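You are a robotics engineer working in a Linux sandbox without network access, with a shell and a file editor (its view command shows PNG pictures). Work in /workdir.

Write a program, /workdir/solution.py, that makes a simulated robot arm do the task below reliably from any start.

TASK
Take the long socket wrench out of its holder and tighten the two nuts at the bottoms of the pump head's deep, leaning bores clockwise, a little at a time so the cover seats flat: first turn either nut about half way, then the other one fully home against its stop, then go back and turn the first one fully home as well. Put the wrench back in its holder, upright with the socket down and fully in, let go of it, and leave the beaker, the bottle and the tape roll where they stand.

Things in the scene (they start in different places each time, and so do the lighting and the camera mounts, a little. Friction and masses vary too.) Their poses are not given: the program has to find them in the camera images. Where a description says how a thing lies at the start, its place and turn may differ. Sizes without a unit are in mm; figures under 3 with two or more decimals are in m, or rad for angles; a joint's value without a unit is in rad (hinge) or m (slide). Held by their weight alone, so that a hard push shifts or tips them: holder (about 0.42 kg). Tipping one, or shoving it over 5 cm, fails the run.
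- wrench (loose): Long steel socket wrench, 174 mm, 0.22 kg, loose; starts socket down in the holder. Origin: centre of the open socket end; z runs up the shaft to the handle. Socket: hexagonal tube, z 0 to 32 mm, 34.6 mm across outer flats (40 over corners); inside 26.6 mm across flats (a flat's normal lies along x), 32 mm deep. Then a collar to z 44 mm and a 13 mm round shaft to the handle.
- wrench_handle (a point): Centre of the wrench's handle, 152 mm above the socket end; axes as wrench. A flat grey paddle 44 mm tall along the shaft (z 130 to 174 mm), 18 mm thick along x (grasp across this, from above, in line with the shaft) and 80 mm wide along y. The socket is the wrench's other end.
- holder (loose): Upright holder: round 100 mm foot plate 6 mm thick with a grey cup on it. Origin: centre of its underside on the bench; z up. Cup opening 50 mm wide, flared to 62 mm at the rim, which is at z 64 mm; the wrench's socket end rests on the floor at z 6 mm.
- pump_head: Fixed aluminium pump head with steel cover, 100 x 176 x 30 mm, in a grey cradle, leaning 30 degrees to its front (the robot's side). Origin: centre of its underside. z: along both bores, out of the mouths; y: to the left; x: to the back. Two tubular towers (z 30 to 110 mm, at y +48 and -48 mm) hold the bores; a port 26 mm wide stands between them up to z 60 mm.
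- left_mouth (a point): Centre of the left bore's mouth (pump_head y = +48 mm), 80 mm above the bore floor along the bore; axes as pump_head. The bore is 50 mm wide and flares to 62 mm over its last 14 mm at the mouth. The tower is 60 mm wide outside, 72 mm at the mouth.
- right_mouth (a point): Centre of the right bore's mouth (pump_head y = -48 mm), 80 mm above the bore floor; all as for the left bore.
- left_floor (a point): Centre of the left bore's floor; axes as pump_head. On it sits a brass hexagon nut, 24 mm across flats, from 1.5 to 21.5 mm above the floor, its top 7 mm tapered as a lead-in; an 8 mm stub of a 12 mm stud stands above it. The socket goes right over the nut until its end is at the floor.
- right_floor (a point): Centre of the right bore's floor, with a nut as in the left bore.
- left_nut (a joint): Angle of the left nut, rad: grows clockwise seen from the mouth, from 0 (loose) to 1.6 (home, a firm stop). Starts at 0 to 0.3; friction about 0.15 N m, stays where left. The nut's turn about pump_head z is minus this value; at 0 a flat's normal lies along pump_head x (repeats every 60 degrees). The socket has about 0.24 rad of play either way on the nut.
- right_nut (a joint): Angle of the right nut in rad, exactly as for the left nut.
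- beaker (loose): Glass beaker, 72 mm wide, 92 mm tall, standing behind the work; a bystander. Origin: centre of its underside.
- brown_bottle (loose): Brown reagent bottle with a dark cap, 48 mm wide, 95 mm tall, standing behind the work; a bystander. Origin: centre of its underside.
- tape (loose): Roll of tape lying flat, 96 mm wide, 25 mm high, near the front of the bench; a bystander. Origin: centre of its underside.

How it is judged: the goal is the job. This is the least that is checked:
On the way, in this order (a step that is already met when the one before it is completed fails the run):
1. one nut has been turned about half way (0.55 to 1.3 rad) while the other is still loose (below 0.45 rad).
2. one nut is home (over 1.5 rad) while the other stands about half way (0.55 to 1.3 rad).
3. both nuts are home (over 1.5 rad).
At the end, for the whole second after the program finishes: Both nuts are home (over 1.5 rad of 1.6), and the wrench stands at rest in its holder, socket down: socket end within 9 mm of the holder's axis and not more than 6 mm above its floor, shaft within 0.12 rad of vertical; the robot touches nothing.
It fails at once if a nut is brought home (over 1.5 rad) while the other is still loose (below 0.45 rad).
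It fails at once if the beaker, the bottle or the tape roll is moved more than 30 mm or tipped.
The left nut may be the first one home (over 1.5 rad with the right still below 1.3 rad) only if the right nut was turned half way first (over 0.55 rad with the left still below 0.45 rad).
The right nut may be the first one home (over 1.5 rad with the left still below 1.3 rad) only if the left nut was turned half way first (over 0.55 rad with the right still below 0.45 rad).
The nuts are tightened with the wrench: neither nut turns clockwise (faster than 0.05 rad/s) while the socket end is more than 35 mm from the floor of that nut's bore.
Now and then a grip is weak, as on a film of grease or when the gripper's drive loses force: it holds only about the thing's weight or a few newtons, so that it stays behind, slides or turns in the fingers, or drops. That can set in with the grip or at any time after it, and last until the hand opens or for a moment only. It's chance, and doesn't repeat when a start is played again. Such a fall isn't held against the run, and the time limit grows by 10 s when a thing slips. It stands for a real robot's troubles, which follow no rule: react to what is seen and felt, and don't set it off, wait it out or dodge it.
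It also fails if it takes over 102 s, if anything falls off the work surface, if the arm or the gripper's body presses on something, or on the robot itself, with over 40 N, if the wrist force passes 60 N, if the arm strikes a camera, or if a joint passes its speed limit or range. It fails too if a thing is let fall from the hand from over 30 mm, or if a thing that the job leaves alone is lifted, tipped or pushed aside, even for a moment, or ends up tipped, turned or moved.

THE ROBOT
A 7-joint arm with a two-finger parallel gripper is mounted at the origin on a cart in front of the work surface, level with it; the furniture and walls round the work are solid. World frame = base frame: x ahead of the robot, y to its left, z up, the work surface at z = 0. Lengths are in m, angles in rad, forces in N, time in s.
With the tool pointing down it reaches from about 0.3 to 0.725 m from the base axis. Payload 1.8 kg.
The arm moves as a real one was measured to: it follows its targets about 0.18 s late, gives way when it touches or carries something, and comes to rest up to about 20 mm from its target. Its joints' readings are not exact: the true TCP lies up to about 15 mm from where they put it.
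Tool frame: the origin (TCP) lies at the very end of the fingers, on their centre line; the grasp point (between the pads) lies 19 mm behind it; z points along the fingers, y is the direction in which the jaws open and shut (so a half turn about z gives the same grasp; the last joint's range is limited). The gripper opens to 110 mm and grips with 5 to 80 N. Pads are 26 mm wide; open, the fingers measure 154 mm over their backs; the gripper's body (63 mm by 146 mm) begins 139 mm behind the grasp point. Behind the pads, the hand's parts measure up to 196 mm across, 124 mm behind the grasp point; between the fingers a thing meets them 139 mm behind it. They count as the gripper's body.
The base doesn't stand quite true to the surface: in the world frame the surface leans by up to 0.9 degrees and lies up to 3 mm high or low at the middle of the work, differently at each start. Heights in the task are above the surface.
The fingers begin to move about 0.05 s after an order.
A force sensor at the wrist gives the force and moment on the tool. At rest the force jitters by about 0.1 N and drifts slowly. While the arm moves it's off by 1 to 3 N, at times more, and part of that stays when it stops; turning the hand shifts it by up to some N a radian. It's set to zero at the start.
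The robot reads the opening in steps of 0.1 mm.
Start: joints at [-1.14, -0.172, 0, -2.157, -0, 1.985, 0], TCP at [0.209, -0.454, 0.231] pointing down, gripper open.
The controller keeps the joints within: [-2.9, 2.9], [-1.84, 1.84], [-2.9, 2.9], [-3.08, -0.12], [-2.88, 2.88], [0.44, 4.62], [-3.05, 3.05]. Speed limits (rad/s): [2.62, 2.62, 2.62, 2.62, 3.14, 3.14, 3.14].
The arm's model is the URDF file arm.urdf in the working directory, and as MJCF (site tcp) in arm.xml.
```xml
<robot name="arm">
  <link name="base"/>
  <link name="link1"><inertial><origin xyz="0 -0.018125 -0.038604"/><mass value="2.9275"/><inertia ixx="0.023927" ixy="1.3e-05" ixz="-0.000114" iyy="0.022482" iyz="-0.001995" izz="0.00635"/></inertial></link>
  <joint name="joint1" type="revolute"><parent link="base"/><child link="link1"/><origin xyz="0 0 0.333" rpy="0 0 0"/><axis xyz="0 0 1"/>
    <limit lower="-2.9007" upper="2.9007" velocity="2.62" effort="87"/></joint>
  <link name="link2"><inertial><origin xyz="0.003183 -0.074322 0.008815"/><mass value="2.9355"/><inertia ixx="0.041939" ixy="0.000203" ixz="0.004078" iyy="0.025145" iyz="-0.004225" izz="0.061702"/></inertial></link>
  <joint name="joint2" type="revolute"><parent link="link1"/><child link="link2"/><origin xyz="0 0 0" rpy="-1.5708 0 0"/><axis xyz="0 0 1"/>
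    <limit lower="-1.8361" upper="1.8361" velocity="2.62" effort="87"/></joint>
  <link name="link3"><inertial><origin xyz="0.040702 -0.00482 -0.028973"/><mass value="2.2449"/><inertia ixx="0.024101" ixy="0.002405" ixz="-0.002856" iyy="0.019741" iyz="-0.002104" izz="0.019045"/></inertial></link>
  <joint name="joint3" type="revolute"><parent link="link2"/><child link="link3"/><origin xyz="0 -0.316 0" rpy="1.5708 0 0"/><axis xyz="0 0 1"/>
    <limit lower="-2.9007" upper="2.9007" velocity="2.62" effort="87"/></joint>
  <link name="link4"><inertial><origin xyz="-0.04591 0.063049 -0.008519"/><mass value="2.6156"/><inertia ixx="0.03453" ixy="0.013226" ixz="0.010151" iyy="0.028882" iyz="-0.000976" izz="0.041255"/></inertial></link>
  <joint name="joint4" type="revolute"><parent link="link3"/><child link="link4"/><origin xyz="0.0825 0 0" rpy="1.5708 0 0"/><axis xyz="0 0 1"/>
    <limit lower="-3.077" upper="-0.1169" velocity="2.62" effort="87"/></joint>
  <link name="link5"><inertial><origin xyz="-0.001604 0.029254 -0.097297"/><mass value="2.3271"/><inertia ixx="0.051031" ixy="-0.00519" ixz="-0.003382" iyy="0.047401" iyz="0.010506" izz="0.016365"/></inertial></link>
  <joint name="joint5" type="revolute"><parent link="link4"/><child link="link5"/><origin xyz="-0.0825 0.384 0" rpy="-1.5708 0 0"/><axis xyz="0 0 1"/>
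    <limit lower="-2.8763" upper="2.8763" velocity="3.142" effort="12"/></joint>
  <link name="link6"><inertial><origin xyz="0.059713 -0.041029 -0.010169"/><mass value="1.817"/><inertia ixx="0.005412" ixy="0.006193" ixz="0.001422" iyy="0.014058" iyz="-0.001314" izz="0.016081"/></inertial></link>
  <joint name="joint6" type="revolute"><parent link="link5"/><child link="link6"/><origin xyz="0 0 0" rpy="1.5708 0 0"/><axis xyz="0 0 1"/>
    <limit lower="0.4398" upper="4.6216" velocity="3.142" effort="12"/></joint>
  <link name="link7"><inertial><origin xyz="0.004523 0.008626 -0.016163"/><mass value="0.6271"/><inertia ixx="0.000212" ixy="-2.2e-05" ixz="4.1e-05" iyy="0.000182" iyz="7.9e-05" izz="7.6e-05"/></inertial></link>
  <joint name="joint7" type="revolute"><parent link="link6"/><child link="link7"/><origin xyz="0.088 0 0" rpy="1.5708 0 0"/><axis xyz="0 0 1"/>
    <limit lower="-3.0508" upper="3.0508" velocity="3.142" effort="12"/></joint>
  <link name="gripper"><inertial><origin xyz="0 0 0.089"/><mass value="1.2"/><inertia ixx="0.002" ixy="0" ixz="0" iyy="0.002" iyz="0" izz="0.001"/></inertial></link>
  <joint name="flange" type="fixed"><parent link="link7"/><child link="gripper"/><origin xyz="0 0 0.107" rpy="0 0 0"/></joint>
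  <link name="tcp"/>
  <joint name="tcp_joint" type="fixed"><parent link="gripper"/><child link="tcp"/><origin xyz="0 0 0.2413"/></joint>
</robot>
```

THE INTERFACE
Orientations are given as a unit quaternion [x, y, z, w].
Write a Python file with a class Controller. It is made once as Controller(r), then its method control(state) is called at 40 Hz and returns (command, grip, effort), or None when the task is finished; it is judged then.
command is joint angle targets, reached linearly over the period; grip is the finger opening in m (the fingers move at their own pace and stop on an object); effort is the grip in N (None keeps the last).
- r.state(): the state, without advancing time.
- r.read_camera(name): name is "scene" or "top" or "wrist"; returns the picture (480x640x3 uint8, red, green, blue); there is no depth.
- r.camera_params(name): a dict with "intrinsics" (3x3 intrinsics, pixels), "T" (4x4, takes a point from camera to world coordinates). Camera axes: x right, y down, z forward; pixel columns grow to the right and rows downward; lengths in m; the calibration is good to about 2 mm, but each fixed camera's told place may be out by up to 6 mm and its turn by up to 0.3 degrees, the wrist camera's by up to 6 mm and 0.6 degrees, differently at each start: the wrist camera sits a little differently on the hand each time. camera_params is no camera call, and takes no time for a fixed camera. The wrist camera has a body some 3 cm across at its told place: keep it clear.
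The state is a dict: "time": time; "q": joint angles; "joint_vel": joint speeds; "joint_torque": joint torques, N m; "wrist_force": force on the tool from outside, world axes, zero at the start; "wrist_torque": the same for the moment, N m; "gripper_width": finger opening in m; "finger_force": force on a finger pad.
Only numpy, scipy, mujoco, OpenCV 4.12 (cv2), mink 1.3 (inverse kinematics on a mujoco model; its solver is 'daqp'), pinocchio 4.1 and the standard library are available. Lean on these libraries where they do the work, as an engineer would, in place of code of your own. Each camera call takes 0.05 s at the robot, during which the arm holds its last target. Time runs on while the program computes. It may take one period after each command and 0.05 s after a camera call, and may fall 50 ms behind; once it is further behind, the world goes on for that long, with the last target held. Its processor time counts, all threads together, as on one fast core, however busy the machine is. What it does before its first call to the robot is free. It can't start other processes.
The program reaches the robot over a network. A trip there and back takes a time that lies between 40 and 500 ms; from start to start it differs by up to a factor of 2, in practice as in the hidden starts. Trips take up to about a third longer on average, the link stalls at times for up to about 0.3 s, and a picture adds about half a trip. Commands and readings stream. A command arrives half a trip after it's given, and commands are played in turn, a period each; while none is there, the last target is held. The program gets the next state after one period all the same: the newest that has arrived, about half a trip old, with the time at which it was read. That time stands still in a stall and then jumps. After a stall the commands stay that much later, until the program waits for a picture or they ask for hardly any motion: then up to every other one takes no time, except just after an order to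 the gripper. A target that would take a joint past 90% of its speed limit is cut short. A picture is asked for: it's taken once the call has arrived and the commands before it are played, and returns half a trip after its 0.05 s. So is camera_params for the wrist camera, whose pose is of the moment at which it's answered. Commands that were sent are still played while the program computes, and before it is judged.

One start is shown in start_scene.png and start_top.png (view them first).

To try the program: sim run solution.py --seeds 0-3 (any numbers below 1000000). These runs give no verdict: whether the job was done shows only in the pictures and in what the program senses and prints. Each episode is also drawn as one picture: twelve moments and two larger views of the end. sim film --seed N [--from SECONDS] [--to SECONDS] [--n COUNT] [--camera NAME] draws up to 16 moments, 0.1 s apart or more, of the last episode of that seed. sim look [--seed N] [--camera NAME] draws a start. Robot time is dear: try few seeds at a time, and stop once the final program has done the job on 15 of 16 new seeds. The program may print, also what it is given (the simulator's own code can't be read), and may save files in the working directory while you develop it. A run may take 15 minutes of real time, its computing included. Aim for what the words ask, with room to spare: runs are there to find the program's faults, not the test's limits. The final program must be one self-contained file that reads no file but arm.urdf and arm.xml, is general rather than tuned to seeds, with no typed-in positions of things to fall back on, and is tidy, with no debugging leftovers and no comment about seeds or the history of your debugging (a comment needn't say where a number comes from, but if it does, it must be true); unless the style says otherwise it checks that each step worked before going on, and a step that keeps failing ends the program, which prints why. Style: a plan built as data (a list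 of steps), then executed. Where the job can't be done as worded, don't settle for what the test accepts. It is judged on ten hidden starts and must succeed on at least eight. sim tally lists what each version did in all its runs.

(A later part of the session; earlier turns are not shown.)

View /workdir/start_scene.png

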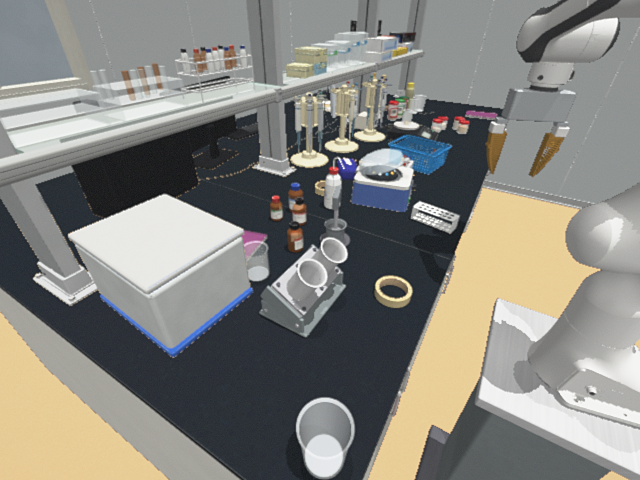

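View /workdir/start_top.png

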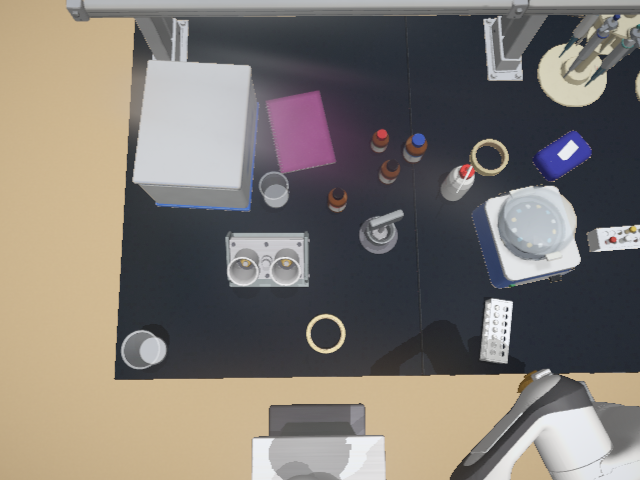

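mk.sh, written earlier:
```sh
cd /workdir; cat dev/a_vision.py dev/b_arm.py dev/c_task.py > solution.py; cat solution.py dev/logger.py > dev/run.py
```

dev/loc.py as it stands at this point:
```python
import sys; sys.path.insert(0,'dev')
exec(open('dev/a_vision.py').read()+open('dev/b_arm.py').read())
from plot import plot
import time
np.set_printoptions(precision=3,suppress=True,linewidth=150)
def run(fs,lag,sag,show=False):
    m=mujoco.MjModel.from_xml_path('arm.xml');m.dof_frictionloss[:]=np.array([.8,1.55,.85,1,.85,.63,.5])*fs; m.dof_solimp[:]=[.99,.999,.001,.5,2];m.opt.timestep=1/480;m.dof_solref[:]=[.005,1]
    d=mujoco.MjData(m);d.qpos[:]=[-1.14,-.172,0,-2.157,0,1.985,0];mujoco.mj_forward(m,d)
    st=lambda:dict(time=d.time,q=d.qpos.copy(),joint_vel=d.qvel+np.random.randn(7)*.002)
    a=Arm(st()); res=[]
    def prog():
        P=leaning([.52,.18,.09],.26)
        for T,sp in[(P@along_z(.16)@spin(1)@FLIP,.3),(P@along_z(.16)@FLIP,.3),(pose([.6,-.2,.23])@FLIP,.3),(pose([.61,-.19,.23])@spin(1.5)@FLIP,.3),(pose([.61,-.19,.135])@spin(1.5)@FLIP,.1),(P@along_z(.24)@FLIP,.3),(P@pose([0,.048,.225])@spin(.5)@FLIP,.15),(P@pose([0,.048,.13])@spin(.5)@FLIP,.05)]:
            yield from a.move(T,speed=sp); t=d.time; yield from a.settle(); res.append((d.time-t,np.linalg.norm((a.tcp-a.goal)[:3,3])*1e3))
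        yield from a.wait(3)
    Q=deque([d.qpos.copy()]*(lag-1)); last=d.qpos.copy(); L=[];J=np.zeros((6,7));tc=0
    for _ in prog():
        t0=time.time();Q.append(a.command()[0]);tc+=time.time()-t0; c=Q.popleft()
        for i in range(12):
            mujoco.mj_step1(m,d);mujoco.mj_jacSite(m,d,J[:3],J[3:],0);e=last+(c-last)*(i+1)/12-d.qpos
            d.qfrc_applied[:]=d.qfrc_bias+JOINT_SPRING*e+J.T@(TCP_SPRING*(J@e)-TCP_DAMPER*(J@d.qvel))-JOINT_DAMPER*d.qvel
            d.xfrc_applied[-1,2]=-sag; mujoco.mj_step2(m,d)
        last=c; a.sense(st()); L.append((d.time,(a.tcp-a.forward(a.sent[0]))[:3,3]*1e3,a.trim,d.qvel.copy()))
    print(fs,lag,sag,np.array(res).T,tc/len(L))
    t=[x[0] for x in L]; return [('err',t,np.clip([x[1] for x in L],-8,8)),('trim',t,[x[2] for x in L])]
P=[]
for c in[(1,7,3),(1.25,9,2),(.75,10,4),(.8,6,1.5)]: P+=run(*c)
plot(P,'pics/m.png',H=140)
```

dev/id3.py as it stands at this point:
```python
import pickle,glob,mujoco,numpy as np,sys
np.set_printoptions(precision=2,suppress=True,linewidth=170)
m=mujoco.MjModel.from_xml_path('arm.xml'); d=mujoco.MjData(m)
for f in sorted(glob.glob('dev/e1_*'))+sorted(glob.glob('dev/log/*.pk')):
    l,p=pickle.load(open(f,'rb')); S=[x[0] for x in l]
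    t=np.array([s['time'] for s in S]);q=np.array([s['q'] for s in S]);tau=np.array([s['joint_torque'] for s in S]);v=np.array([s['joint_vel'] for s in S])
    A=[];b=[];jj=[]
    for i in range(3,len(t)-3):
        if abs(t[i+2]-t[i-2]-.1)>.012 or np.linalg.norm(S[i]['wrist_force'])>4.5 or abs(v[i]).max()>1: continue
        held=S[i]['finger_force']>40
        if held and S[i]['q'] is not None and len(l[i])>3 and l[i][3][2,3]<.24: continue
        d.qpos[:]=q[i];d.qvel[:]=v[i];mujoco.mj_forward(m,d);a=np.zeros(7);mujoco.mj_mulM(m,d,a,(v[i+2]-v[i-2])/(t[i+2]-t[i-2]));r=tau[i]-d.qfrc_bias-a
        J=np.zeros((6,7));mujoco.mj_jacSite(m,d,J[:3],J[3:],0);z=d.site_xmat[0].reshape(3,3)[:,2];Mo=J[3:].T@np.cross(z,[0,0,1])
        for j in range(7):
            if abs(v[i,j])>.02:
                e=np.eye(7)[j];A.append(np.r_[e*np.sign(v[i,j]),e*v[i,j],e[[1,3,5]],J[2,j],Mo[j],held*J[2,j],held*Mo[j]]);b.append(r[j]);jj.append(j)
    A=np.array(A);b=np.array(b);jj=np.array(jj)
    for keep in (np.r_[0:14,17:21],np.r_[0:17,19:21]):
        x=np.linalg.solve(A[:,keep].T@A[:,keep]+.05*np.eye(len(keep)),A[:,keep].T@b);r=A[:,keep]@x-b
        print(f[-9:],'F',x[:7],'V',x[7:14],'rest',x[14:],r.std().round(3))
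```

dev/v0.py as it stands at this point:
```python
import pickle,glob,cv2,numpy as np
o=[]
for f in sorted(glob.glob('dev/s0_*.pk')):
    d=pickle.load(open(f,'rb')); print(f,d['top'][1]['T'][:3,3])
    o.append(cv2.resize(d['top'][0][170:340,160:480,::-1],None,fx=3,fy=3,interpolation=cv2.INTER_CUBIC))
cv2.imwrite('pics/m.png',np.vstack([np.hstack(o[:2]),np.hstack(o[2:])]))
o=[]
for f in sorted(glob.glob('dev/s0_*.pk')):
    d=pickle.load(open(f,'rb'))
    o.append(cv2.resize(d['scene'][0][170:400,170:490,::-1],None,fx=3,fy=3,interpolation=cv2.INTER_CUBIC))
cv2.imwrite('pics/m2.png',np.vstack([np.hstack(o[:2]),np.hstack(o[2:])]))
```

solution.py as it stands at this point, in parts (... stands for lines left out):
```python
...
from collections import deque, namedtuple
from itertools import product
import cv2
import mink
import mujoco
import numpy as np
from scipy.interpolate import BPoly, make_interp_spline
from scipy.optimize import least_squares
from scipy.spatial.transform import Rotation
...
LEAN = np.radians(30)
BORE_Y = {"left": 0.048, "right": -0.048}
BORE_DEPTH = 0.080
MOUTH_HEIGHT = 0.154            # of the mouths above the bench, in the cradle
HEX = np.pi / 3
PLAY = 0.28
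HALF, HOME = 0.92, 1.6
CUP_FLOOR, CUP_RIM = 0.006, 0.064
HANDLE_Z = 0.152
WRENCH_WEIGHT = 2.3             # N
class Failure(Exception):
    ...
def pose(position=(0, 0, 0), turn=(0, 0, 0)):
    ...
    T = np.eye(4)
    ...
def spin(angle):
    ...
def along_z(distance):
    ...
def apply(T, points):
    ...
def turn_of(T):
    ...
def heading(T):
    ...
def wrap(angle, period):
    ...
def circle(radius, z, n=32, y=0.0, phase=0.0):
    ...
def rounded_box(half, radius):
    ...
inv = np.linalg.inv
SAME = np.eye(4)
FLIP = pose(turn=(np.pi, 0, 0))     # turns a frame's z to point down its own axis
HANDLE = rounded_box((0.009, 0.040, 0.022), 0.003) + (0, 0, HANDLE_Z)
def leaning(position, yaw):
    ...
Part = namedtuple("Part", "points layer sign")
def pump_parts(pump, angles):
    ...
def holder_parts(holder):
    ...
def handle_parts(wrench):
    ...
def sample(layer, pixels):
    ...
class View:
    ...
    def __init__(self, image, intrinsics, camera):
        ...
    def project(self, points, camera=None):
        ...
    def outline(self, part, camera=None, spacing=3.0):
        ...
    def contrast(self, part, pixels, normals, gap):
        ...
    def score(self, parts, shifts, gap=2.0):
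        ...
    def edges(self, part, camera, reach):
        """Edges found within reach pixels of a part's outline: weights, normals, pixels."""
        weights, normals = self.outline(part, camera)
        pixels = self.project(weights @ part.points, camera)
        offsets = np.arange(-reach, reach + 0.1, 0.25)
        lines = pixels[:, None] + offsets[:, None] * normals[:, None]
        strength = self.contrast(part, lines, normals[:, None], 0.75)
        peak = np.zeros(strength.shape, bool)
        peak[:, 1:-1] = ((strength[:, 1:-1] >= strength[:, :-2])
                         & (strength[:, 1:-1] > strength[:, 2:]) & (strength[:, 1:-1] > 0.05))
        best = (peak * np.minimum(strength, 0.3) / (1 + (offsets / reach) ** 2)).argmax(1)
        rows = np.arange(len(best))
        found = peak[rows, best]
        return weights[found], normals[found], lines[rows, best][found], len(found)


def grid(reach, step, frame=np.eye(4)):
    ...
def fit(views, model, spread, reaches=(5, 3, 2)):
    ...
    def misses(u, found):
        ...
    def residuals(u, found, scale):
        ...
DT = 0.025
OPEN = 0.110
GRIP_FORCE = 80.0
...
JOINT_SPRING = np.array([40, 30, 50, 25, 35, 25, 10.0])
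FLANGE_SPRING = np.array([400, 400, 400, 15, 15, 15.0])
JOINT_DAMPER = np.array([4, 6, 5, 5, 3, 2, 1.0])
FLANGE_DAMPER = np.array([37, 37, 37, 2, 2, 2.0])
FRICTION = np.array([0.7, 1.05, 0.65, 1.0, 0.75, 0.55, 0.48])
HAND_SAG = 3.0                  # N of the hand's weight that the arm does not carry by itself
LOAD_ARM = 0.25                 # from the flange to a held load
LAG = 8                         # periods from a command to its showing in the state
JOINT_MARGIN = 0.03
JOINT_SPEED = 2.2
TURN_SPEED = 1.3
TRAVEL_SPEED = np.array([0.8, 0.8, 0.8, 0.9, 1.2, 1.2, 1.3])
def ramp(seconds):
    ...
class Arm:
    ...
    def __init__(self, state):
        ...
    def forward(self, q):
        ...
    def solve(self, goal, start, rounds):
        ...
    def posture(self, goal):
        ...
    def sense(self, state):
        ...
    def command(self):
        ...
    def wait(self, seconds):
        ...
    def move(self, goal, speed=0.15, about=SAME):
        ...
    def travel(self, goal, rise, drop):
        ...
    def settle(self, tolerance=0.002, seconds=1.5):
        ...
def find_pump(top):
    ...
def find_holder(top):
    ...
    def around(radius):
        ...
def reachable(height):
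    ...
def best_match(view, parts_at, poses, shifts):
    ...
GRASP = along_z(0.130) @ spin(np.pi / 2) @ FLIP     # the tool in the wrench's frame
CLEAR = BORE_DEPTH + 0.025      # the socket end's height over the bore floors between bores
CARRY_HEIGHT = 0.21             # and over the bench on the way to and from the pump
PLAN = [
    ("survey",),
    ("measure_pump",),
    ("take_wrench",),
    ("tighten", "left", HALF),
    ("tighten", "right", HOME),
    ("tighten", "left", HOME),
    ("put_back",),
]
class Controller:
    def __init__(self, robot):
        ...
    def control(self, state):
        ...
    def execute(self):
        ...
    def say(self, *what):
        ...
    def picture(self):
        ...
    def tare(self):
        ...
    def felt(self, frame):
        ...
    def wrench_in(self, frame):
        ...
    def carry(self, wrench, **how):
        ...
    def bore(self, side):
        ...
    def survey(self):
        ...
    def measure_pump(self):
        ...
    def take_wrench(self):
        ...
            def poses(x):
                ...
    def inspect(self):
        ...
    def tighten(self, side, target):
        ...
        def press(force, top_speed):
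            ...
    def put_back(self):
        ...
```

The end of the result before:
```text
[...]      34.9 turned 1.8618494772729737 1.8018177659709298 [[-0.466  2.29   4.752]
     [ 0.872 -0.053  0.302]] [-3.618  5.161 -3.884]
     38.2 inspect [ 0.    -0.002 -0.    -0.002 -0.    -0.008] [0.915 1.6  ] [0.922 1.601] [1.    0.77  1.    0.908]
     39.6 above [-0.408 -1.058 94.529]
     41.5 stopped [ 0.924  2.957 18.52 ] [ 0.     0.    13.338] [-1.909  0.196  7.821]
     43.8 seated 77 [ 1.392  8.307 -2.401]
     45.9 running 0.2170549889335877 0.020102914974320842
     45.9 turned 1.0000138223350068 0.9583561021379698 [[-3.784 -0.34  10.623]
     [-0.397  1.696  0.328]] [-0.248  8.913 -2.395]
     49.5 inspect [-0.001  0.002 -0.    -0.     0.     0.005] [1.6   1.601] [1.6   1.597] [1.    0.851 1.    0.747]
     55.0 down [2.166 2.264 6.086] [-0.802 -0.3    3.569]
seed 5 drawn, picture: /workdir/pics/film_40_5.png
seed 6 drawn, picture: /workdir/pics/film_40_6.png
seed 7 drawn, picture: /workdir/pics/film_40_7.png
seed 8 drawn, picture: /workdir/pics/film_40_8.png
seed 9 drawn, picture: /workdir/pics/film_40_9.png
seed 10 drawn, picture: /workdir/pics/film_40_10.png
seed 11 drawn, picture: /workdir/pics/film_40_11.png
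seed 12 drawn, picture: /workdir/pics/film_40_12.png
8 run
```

```bash
cd /workdir; python - <<'E'
s=open('dev/a_vision.py').read()
s=s.replace('''        found = peak[rows, best]
        return weights[found], normals[found], lines[rows, best][found], len(found)''','''        seen = np.ones(len(rows), bool)
        if part.layer == "light":
            seen = sample(self.fingers, pixels[:, None] + normals[:, None] * [[0], [2]]).max(1) < 0.5
        found = peak[rows, best] & seen
        return weights[found], normals[found], lines[rows, best][found], max(seen.sum(), 1)''')
open('dev/a_vision.py','w').write(s)
E
sh dev/mk.sh; cat > dev/v7.py <<'E'
import sys,pickle,glob
exec(open('solution.py').read())
np.set_printoptions(precision=1,suppress=True,linewidth=190)
TOP=np.array([(x,y,.174) for x in(-.007,.007) for y in(-.0385,.0385)])
I=[]
for f in sorted(glob.glob('dev/log/*.pk')):
    l,p=pickle.load(open(f,'rb')); arm=Arm(l[0][0]); c=p[-1][4]
    ff=np.array([(x[0]['finger_force'],x[0]['gripper_width']) for x in l]); k=np.where(ff[:,0]>70)[0]
    print(f, 'ff min',ff[k[0]+3:k[-1],0].min().round(1))
    out=[];out2=[]
    for n,im,st,_,k in p[1:]:
        if st['finger_force']<40 or k['held'] is None: continue
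        v=View(im,c['intrinsics'],c['mount']); H=k['held']
        W=lambda x:H@pose((x[3],x[0],HANDLE_Z+x[1]),(x[2],0,0))@along_z(-HANDLE_Z)
        x,sh=fit([v],lambda x:(handle_parts(W(x))+[Part(apply(W(x),TOP),'light',0)],SAME),[.005,.005,.05,.002],(6,3,2))
        out.append(np.r_[x*[1e3,1e3,150,1e3],sh*10])
        if len(I)<24 and len(out) in(2,3,9): I.append(cv2.resize(im[190:440,265:365,::-1],None,fx=1.6,fy=1.6))
        T=arm.forward(st['q']); P=k['pump']; rel=inv(P)@T
        if .03<abs(rel[1,3])<.06 and abs(rel[0,3])<.02:
            v=View(im,c['intrinsics'],T@c['mount']); a=np.array(list(k['nuts'].values()))
            x,sh=fit([v],lambda x:(pump_parts(P@pose(x[:3],x[3:6]),a),SAME),[.01]*3+[.004,.004,.02],(8,5,3,2)); out2.append((P@pose(x[:3],x[3:6])@pose((0,np.sign(rel[1,3])*.048,0)))[:3,3]); out2[-1]=apply(inv(P),out2[-1])*1e3-[0,np.sign(rel[1,3])*48,0]
    print(np.array(out).T); print('above',*out2)
cv2.imwrite('pics/m.png',np.vstack([np.hstack(I[:12]),np.hstack(I[12:24])]))
E
OMP_NUM_THREADS=1 python dev/v7.py
```

View /workdir/pics/m.png

```text
dev/log/02664.pk ff min 80.0
[[ 1.1  0.4  1.6  0.7 -0.3  0.4  1.6  3.3  0.1 -1.5]
 [ 6.4  5.1  7.3  5.6  4.1  5.3  7.2 10.1  4.8  2. ]
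 [ 2.5  1.   3.4  0.2 -3.  -0.7  3.2  7.9 -1.9 -7.5]
 [-0.3 -0.5 -0.2 -0.2  0.1  0.9 -0.1  0.5  0.4 -0.2]
 [ 6.9  6.1  5.7  6.9  6.   6.   6.5  6.3  4.8  8.9]
 [ 4.7  5.4  3.4  3.2  2.9  6.7  3.3  5.4  3.9  2.9]]
above [ 0.1  2.7 -0.8] [-1.8 -2.1  0. ] [ 0.   3.4 -0.8]
dev/log/06088.pk ff min 80.0
[[ 4.2  1.1  3.   2.6  2.2  1.1  1.5  2.8  2.2  2.9]
 [ 3.8 -0.6  1.3  0.7  0.3 -0.9 -0.4  0.9  0.4  1.1]
 [13.2 15.5 -6.6 -3.4  0.4  9.3  8.9 -6.9  1.2 -4.8]
 [-0.   0.3  0.2  0.7  0.6  0.3  0.7  0.1  0.9  0.2]
 [ 5.6  8.8  8.1  6.4  8.   9.   4.9  8.6  5.9  7.5]
 [ 1.6  1.8  5.1  4.3  3.5  3.1  3.2  4.7  3.8  1.4]]
above [1.7 1.1 0.2] [-2.4  0.6 -0.8] [3.1 2.3 1.5]
dev/log/08171.pk ff min 80.0
[[ 3.7  2.9  3.   2.9  2.9  2.9  2.8  2.8  3.   3. ]
 [ 5.5  4.2  4.5  4.4  4.4  4.4  4.3  4.4  4.5  4.3]
 [-0.8 -2.6 -4.4 -3.4 -4.2 -3.5 -3.2 -3.7 -4.6 -5.4]
 [ 1.3  0.7  0.7  0.7  0.8  1.   0.7  0.8  0.7  0.9]
 [ 6.2  9.6  9.6  9.3 10.   8.7  9.6  9.1  9.8  9.1]
 [ 2.9  2.1  3.3  3.1  3.8  3.   3.3  3.7  3.2  3.6]]
above [ 4.9 -1.4  1.6] [-1.4 -4.5 -0.1] [ 3.6 -1.2  2. ]
dev/log/08524.pk ff min 80.0
[[ 0.7  2.3  1.3 -0.5  1.9  2.9  1.5 -0.2  1.4  0.4]
 [ 5.1  7.4  6.1  3.2  7.2  8.8  6.5  3.9  6.4  0.8]
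 [-2.6  1.5 -1.5 -7.1 -1.4  1.5 -2.9 -7.6 -2.7  1.3]
 [-0.5 -0.5 -0.9 -0.2 -0.9 -0.8 -0.9 -0.4 -0.9 -0.5]
 [ 6.   5.3  5.4  9.3  6.1  6.4  6.2  8.   5.1  4.7]
 [ 3.1  3.2  6.6  3.8  6.7  5.5  7.   2.6  7.3  1.6]]
above [-0.4  1.4 -1.4] [-1.2 -1.2  0.4] [-0.2  1.3 -1. ]
dev/log/14195.pk ff min 80.7
[[ 1.4  1.1  1.   0.9  0.9  1.1  1.   1.   1.   1. ]
 [ 1.3  0.8  0.8  0.6  0.6  1.   0.8  1.   0.8  0.9]
 [-5.4 -4.7 -5.6 -6.5 -5.9 -5.8 -6.  -6.6 -6.1 -5.6]
 [-1.4 -0.8 -0.5 -0.7 -0.5 -0.7 -0.5 -0.7 -0.5 -0.6]
 [ 5.7  8.5  8.1  9.   8.9  9.5  9.1  8.8  8.9  9.3]
 [ 3.5  2.1  4.1  3.1  4.1  2.9  4.2  3.2  3.5  4.4]]
above [ 0.   1.4 -0.9] [-1.8 -1.1  0.1] [-0.   2.6 -0.7]
dev/log/17190.pk ff min 80.0
[[ 1.6  1.6  0.7  1.   0.4  1.7  0.8 -0.4  2.   1.7]
 [-0.5 -0.5  0.7 -1.  -1.5  0.   1.4 -2.5  1.7  0. ]
 [-5.7 -5.   8.9  1.8  9.9 -2.3  9.3  8.6 -6.4 -3.8]
 [-0.8 -0.6 -1.1 -1.  -1.3 -1.1 -1.2 -0.9 -1.3 -0.9]
 [ 6.3  7.3  6.   9.1  5.5  7.7  5.7  9.8  5.1  7.3]
 [ 2.9  2.5  3.8  1.6  4.2  2.6  4.3  1.8  4.3  1.7]]
above [ 1.7  2.3 -0.3] [-3.5 -1.3 -1.1] [2.5 3.5 0.2]
dev/log/25294.pk ff min 80.0
[[  3.1   2.5   2.6   8.6   2.5   0.7   2.5   1.3   2.4   1.8]
 [  3.6   0.6   0.8  10.    0.6  -1.5   0.6  -0.7   0.6  -0.3]
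 [ -6.8  -4.6  -6.  -13.7  -7.2   8.6  -7.1   7.3  -8.3  -2.2]
 [ -0.4  -0.5  -0.4   0.1  -0.5  -0.4  -0.5  -0.4  -0.4  -0.3]
 [  6.1   9.    9.6   5.6   9.2   9.8   9.    8.4   9.4   9.4]
 [  2.6   1.5   4.1   6.4   4.3   2.    3.9   3.6   2.9   3.9]]
above [-0.   3.4 -0.8] [-2.9 -1.2 -0.5] [1.8 3.1 0.3]
dev/log/29444.pk ff min 80.0
[[ 0.  -1.4  1.5 -1.5  1.5 -0.3  0.9 -1.4  1.6 -0.1]
 [ 1.9 -0.4  4.5 -0.3  4.5  1.5  3.7 -0.   5.   2. ]
 [-2.7 -6.5  3.  -6.8  1.4 -4.2  0.4 -7.7  2.1 -1.6]
 [-1.5 -1.3 -0.9 -1.  -0.9 -0.7 -0.5 -0.9 -0.9 -0.7]
 [ 5.9  6.2  5.1  7.4  5.3  6.4  7.   8.4  5.3  5.9]
 [ 3.8  2.6  4.3  2.8  4.   3.1  3.3  2.5  4.2  1.8]]
above [-0.   0.9 -1.4] [-2.1 -2.5  0.4] [-0.5  1.  -1. ]
dev/log/40136.pk ff min 80.0
[[ 0.4  1.   2.   2.8  1.   1.6  1.   2.4  1.   0.6]
 [-1.4 -0.8  0.7  2.  -0.6  0.1 -0.5  1.4 -0.4 -0.8]
 [ 5.4 -0.1 -6.6 -4.1  2.  -7.2  1.1 -4.7  1.6  6.3]
 [ 0.4 -0.1 -0.4 -0.4 -0.2 -0.2 -0.2 -0.2 -0.3  0.6]
 [ 5.5  8.3  8.9  7.   9.3  8.7  8.5  7.8  9.3  6.2]
 [ 2.5  2.   3.6  2.6  2.3  3.1  2.5  4.1  2.5  2.9]]
above [ 1.4  1.4 -0.1] [-2.2 -0.5 -1.2] [2.4 2.5 0.9]
dev/log/92819.pk ff min 80.9
[[ 3.   2.2  1.6  1.4  1.7  4.3  1.6  2.5  1.5  2. ]
 [ 1.2  0.1 -0.3 -0.6  0.   3.2 -0.1  0.7 -0.3 -0.2]
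 [-1.9  3.2 10.2  9.7  8.7 -3.6  8.5 -1.3  8.5  2.9]
 [ 0.3 -0.3 -0.3 -0.4 -0.2 -0.3 -0.3 -0.3 -0.2 -0.2]
 [ 6.2  9.6 10.   9.   9.8  7.3  9.6  8.3  9.2  9. ]
 [ 3.2  1.7  2.   1.7  1.7  3.2  1.3  2.5  1.5  1.1]]
above [ 1.6  3.1 -0.2] [-2.9 -1.4 -0.7] [1.6 4.7 0.5]
dev/log/95063.pk ff min 80.0
[[-1.7 -0.7  1.3  1.   1.3 -0.4  0.4  1.9  0.8  0.6]
 [ 1.9  3.5  6.7  6.1  6.8  3.8  5.4  7.6  6.1  3.1]
 [-8.4 -4.6  1.9 -0.2  2.1 -4.3 -1.1  2.9  0.4  2.7]
 [-0.8 -1.4 -1.7 -1.6 -1.6 -1.5 -1.6 -0.6 -1.6 -1.6]
 [ 8.9  6.4  4.2  6.2  4.7  5.4  4.4  5.5  4.   4.5]
 [ 3.1  3.5  5.8  3.9  5.5  4.2  5.3  4.4  5.   3.8]]
above [-0.7 -1.3 -4. ] [-1.6 -1.5 -0.1] [-0.4  0.7 -0.7]
```

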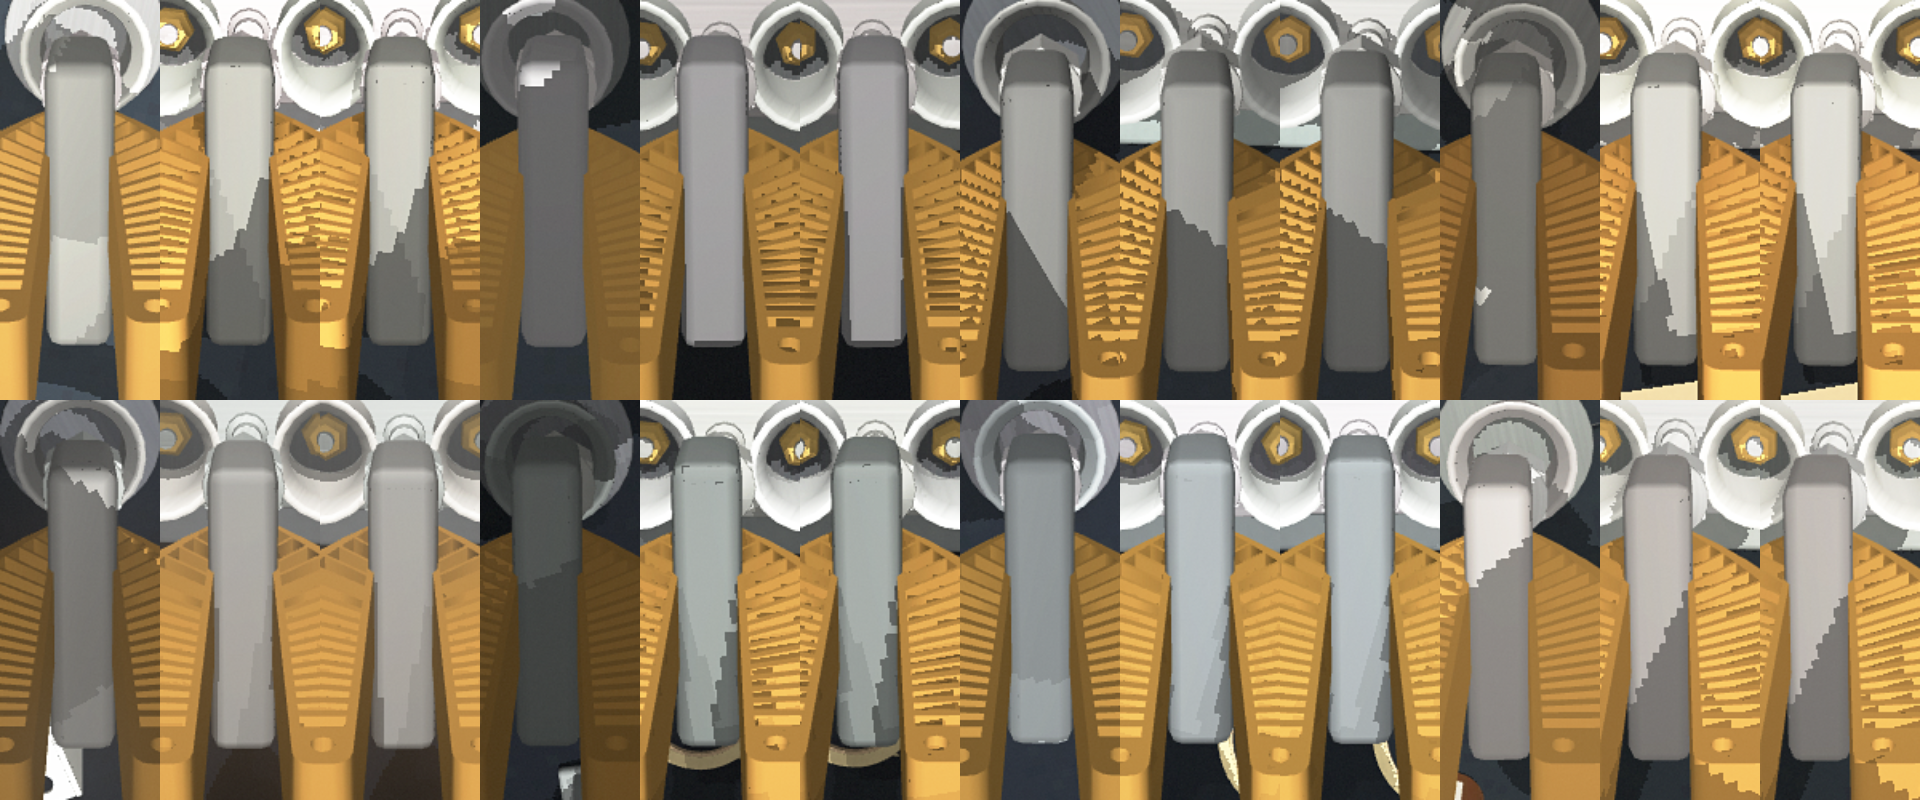

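```bash
cd /workdir; sim film --seed 12 --from 17.5 --to 18.4 --n 2 --camera scene; sim film --seed 5 --from 15 --to 19.2 --n 2 --camera scene; ls -t pics | head -3
```

```text
picture: /workdir/pics/part_0_12.png
picture: /workdir/pics/part_1_5.png
part_1_5.png
part_0_12.png
m.png
```

View /workdir/pics/part_0_12.png

View /workdir/pics/part_1_5.png

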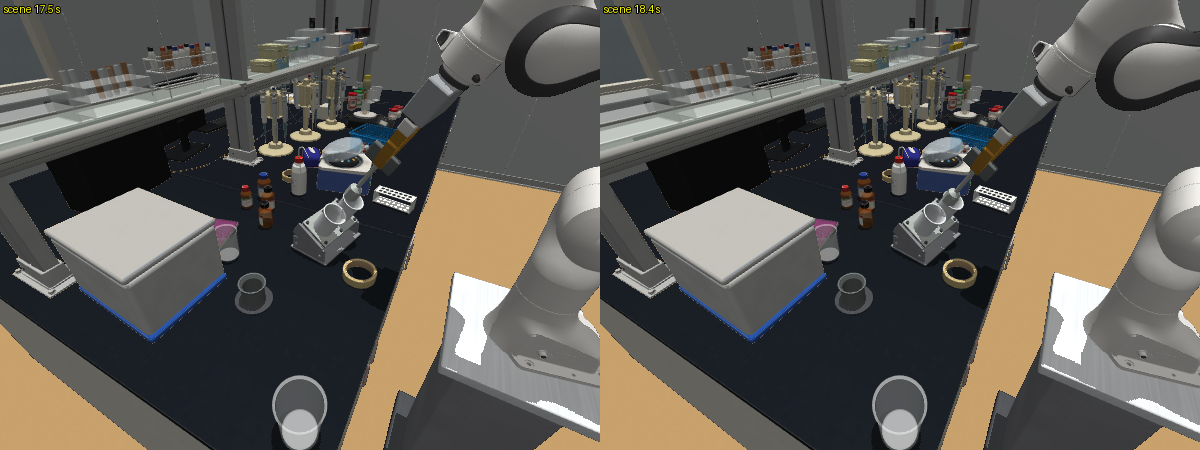

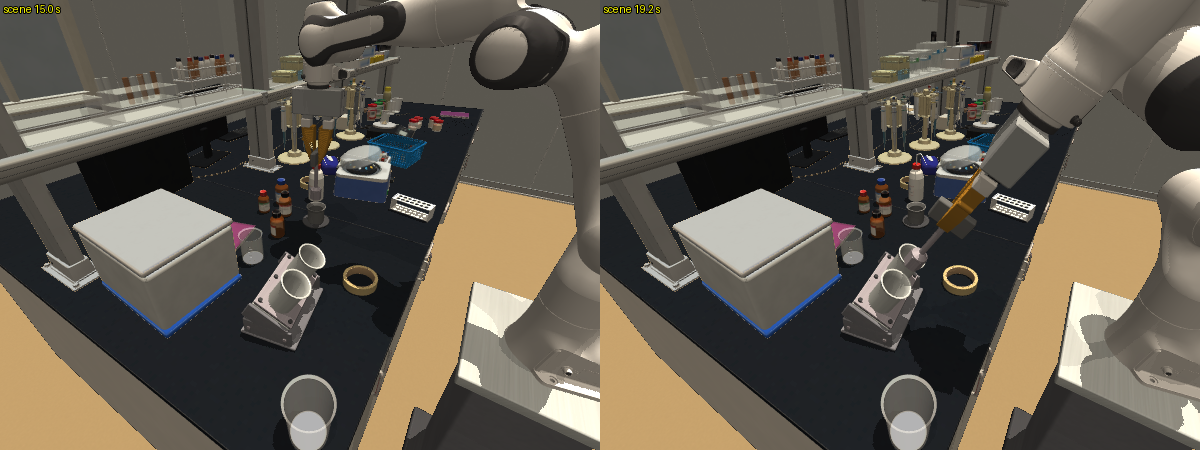

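```bash
cd /workdir; cat > dev/v8.py <<'E'
import sys,pickle,glob
exec(open('solution.py').read())
np.set_printoptions(precision=1,suppress=True,linewidth=190)
out=[]
for f in sorted(glob.glob('dev/log/*.pk')):
    l,p=pickle.load(open(f,'rb')); c=p[-1][4]; rows=[]
    for n,im,st,_,k in p[1:]:
        if st['finger_force']<40 or k['held'] is None: continue
        v=View(im,c['intrinsics'],c['mount']); H=k['held']
        e=v.project(apply(H,np.array([(0,.039,.131),(0,.039,.173),(0,-.039,.173)]))); u=int(e[1,0])
        L=v.layers['light'][:,u-11:u+12]; g=np.median(abs(L[3:]-L[:-3]),1); g=np.r_[0,g,0,0]
        rows.append(np.hstack([np.r_[g[int(y)-20:int(y)+21],1] for y in e[:,1]]))
    out.append(np.vstack(rows+[np.ones(126)]))
im=np.clip(np.vstack(out)/.25,0,1)*255
im=cv2.cvtColor(cv2.resize(im.astype(np.uint8),None,fx=10,fy=9,interpolation=cv2.INTER_NEAREST),8)
for x in(205,625,1045): im[:,x]=(0,0,255)
cv2.imwrite('pics/m.png',im)
E
OMP_NUM_THREADS=1 python dev/v8.py
```

View /workdir/pics/m.png

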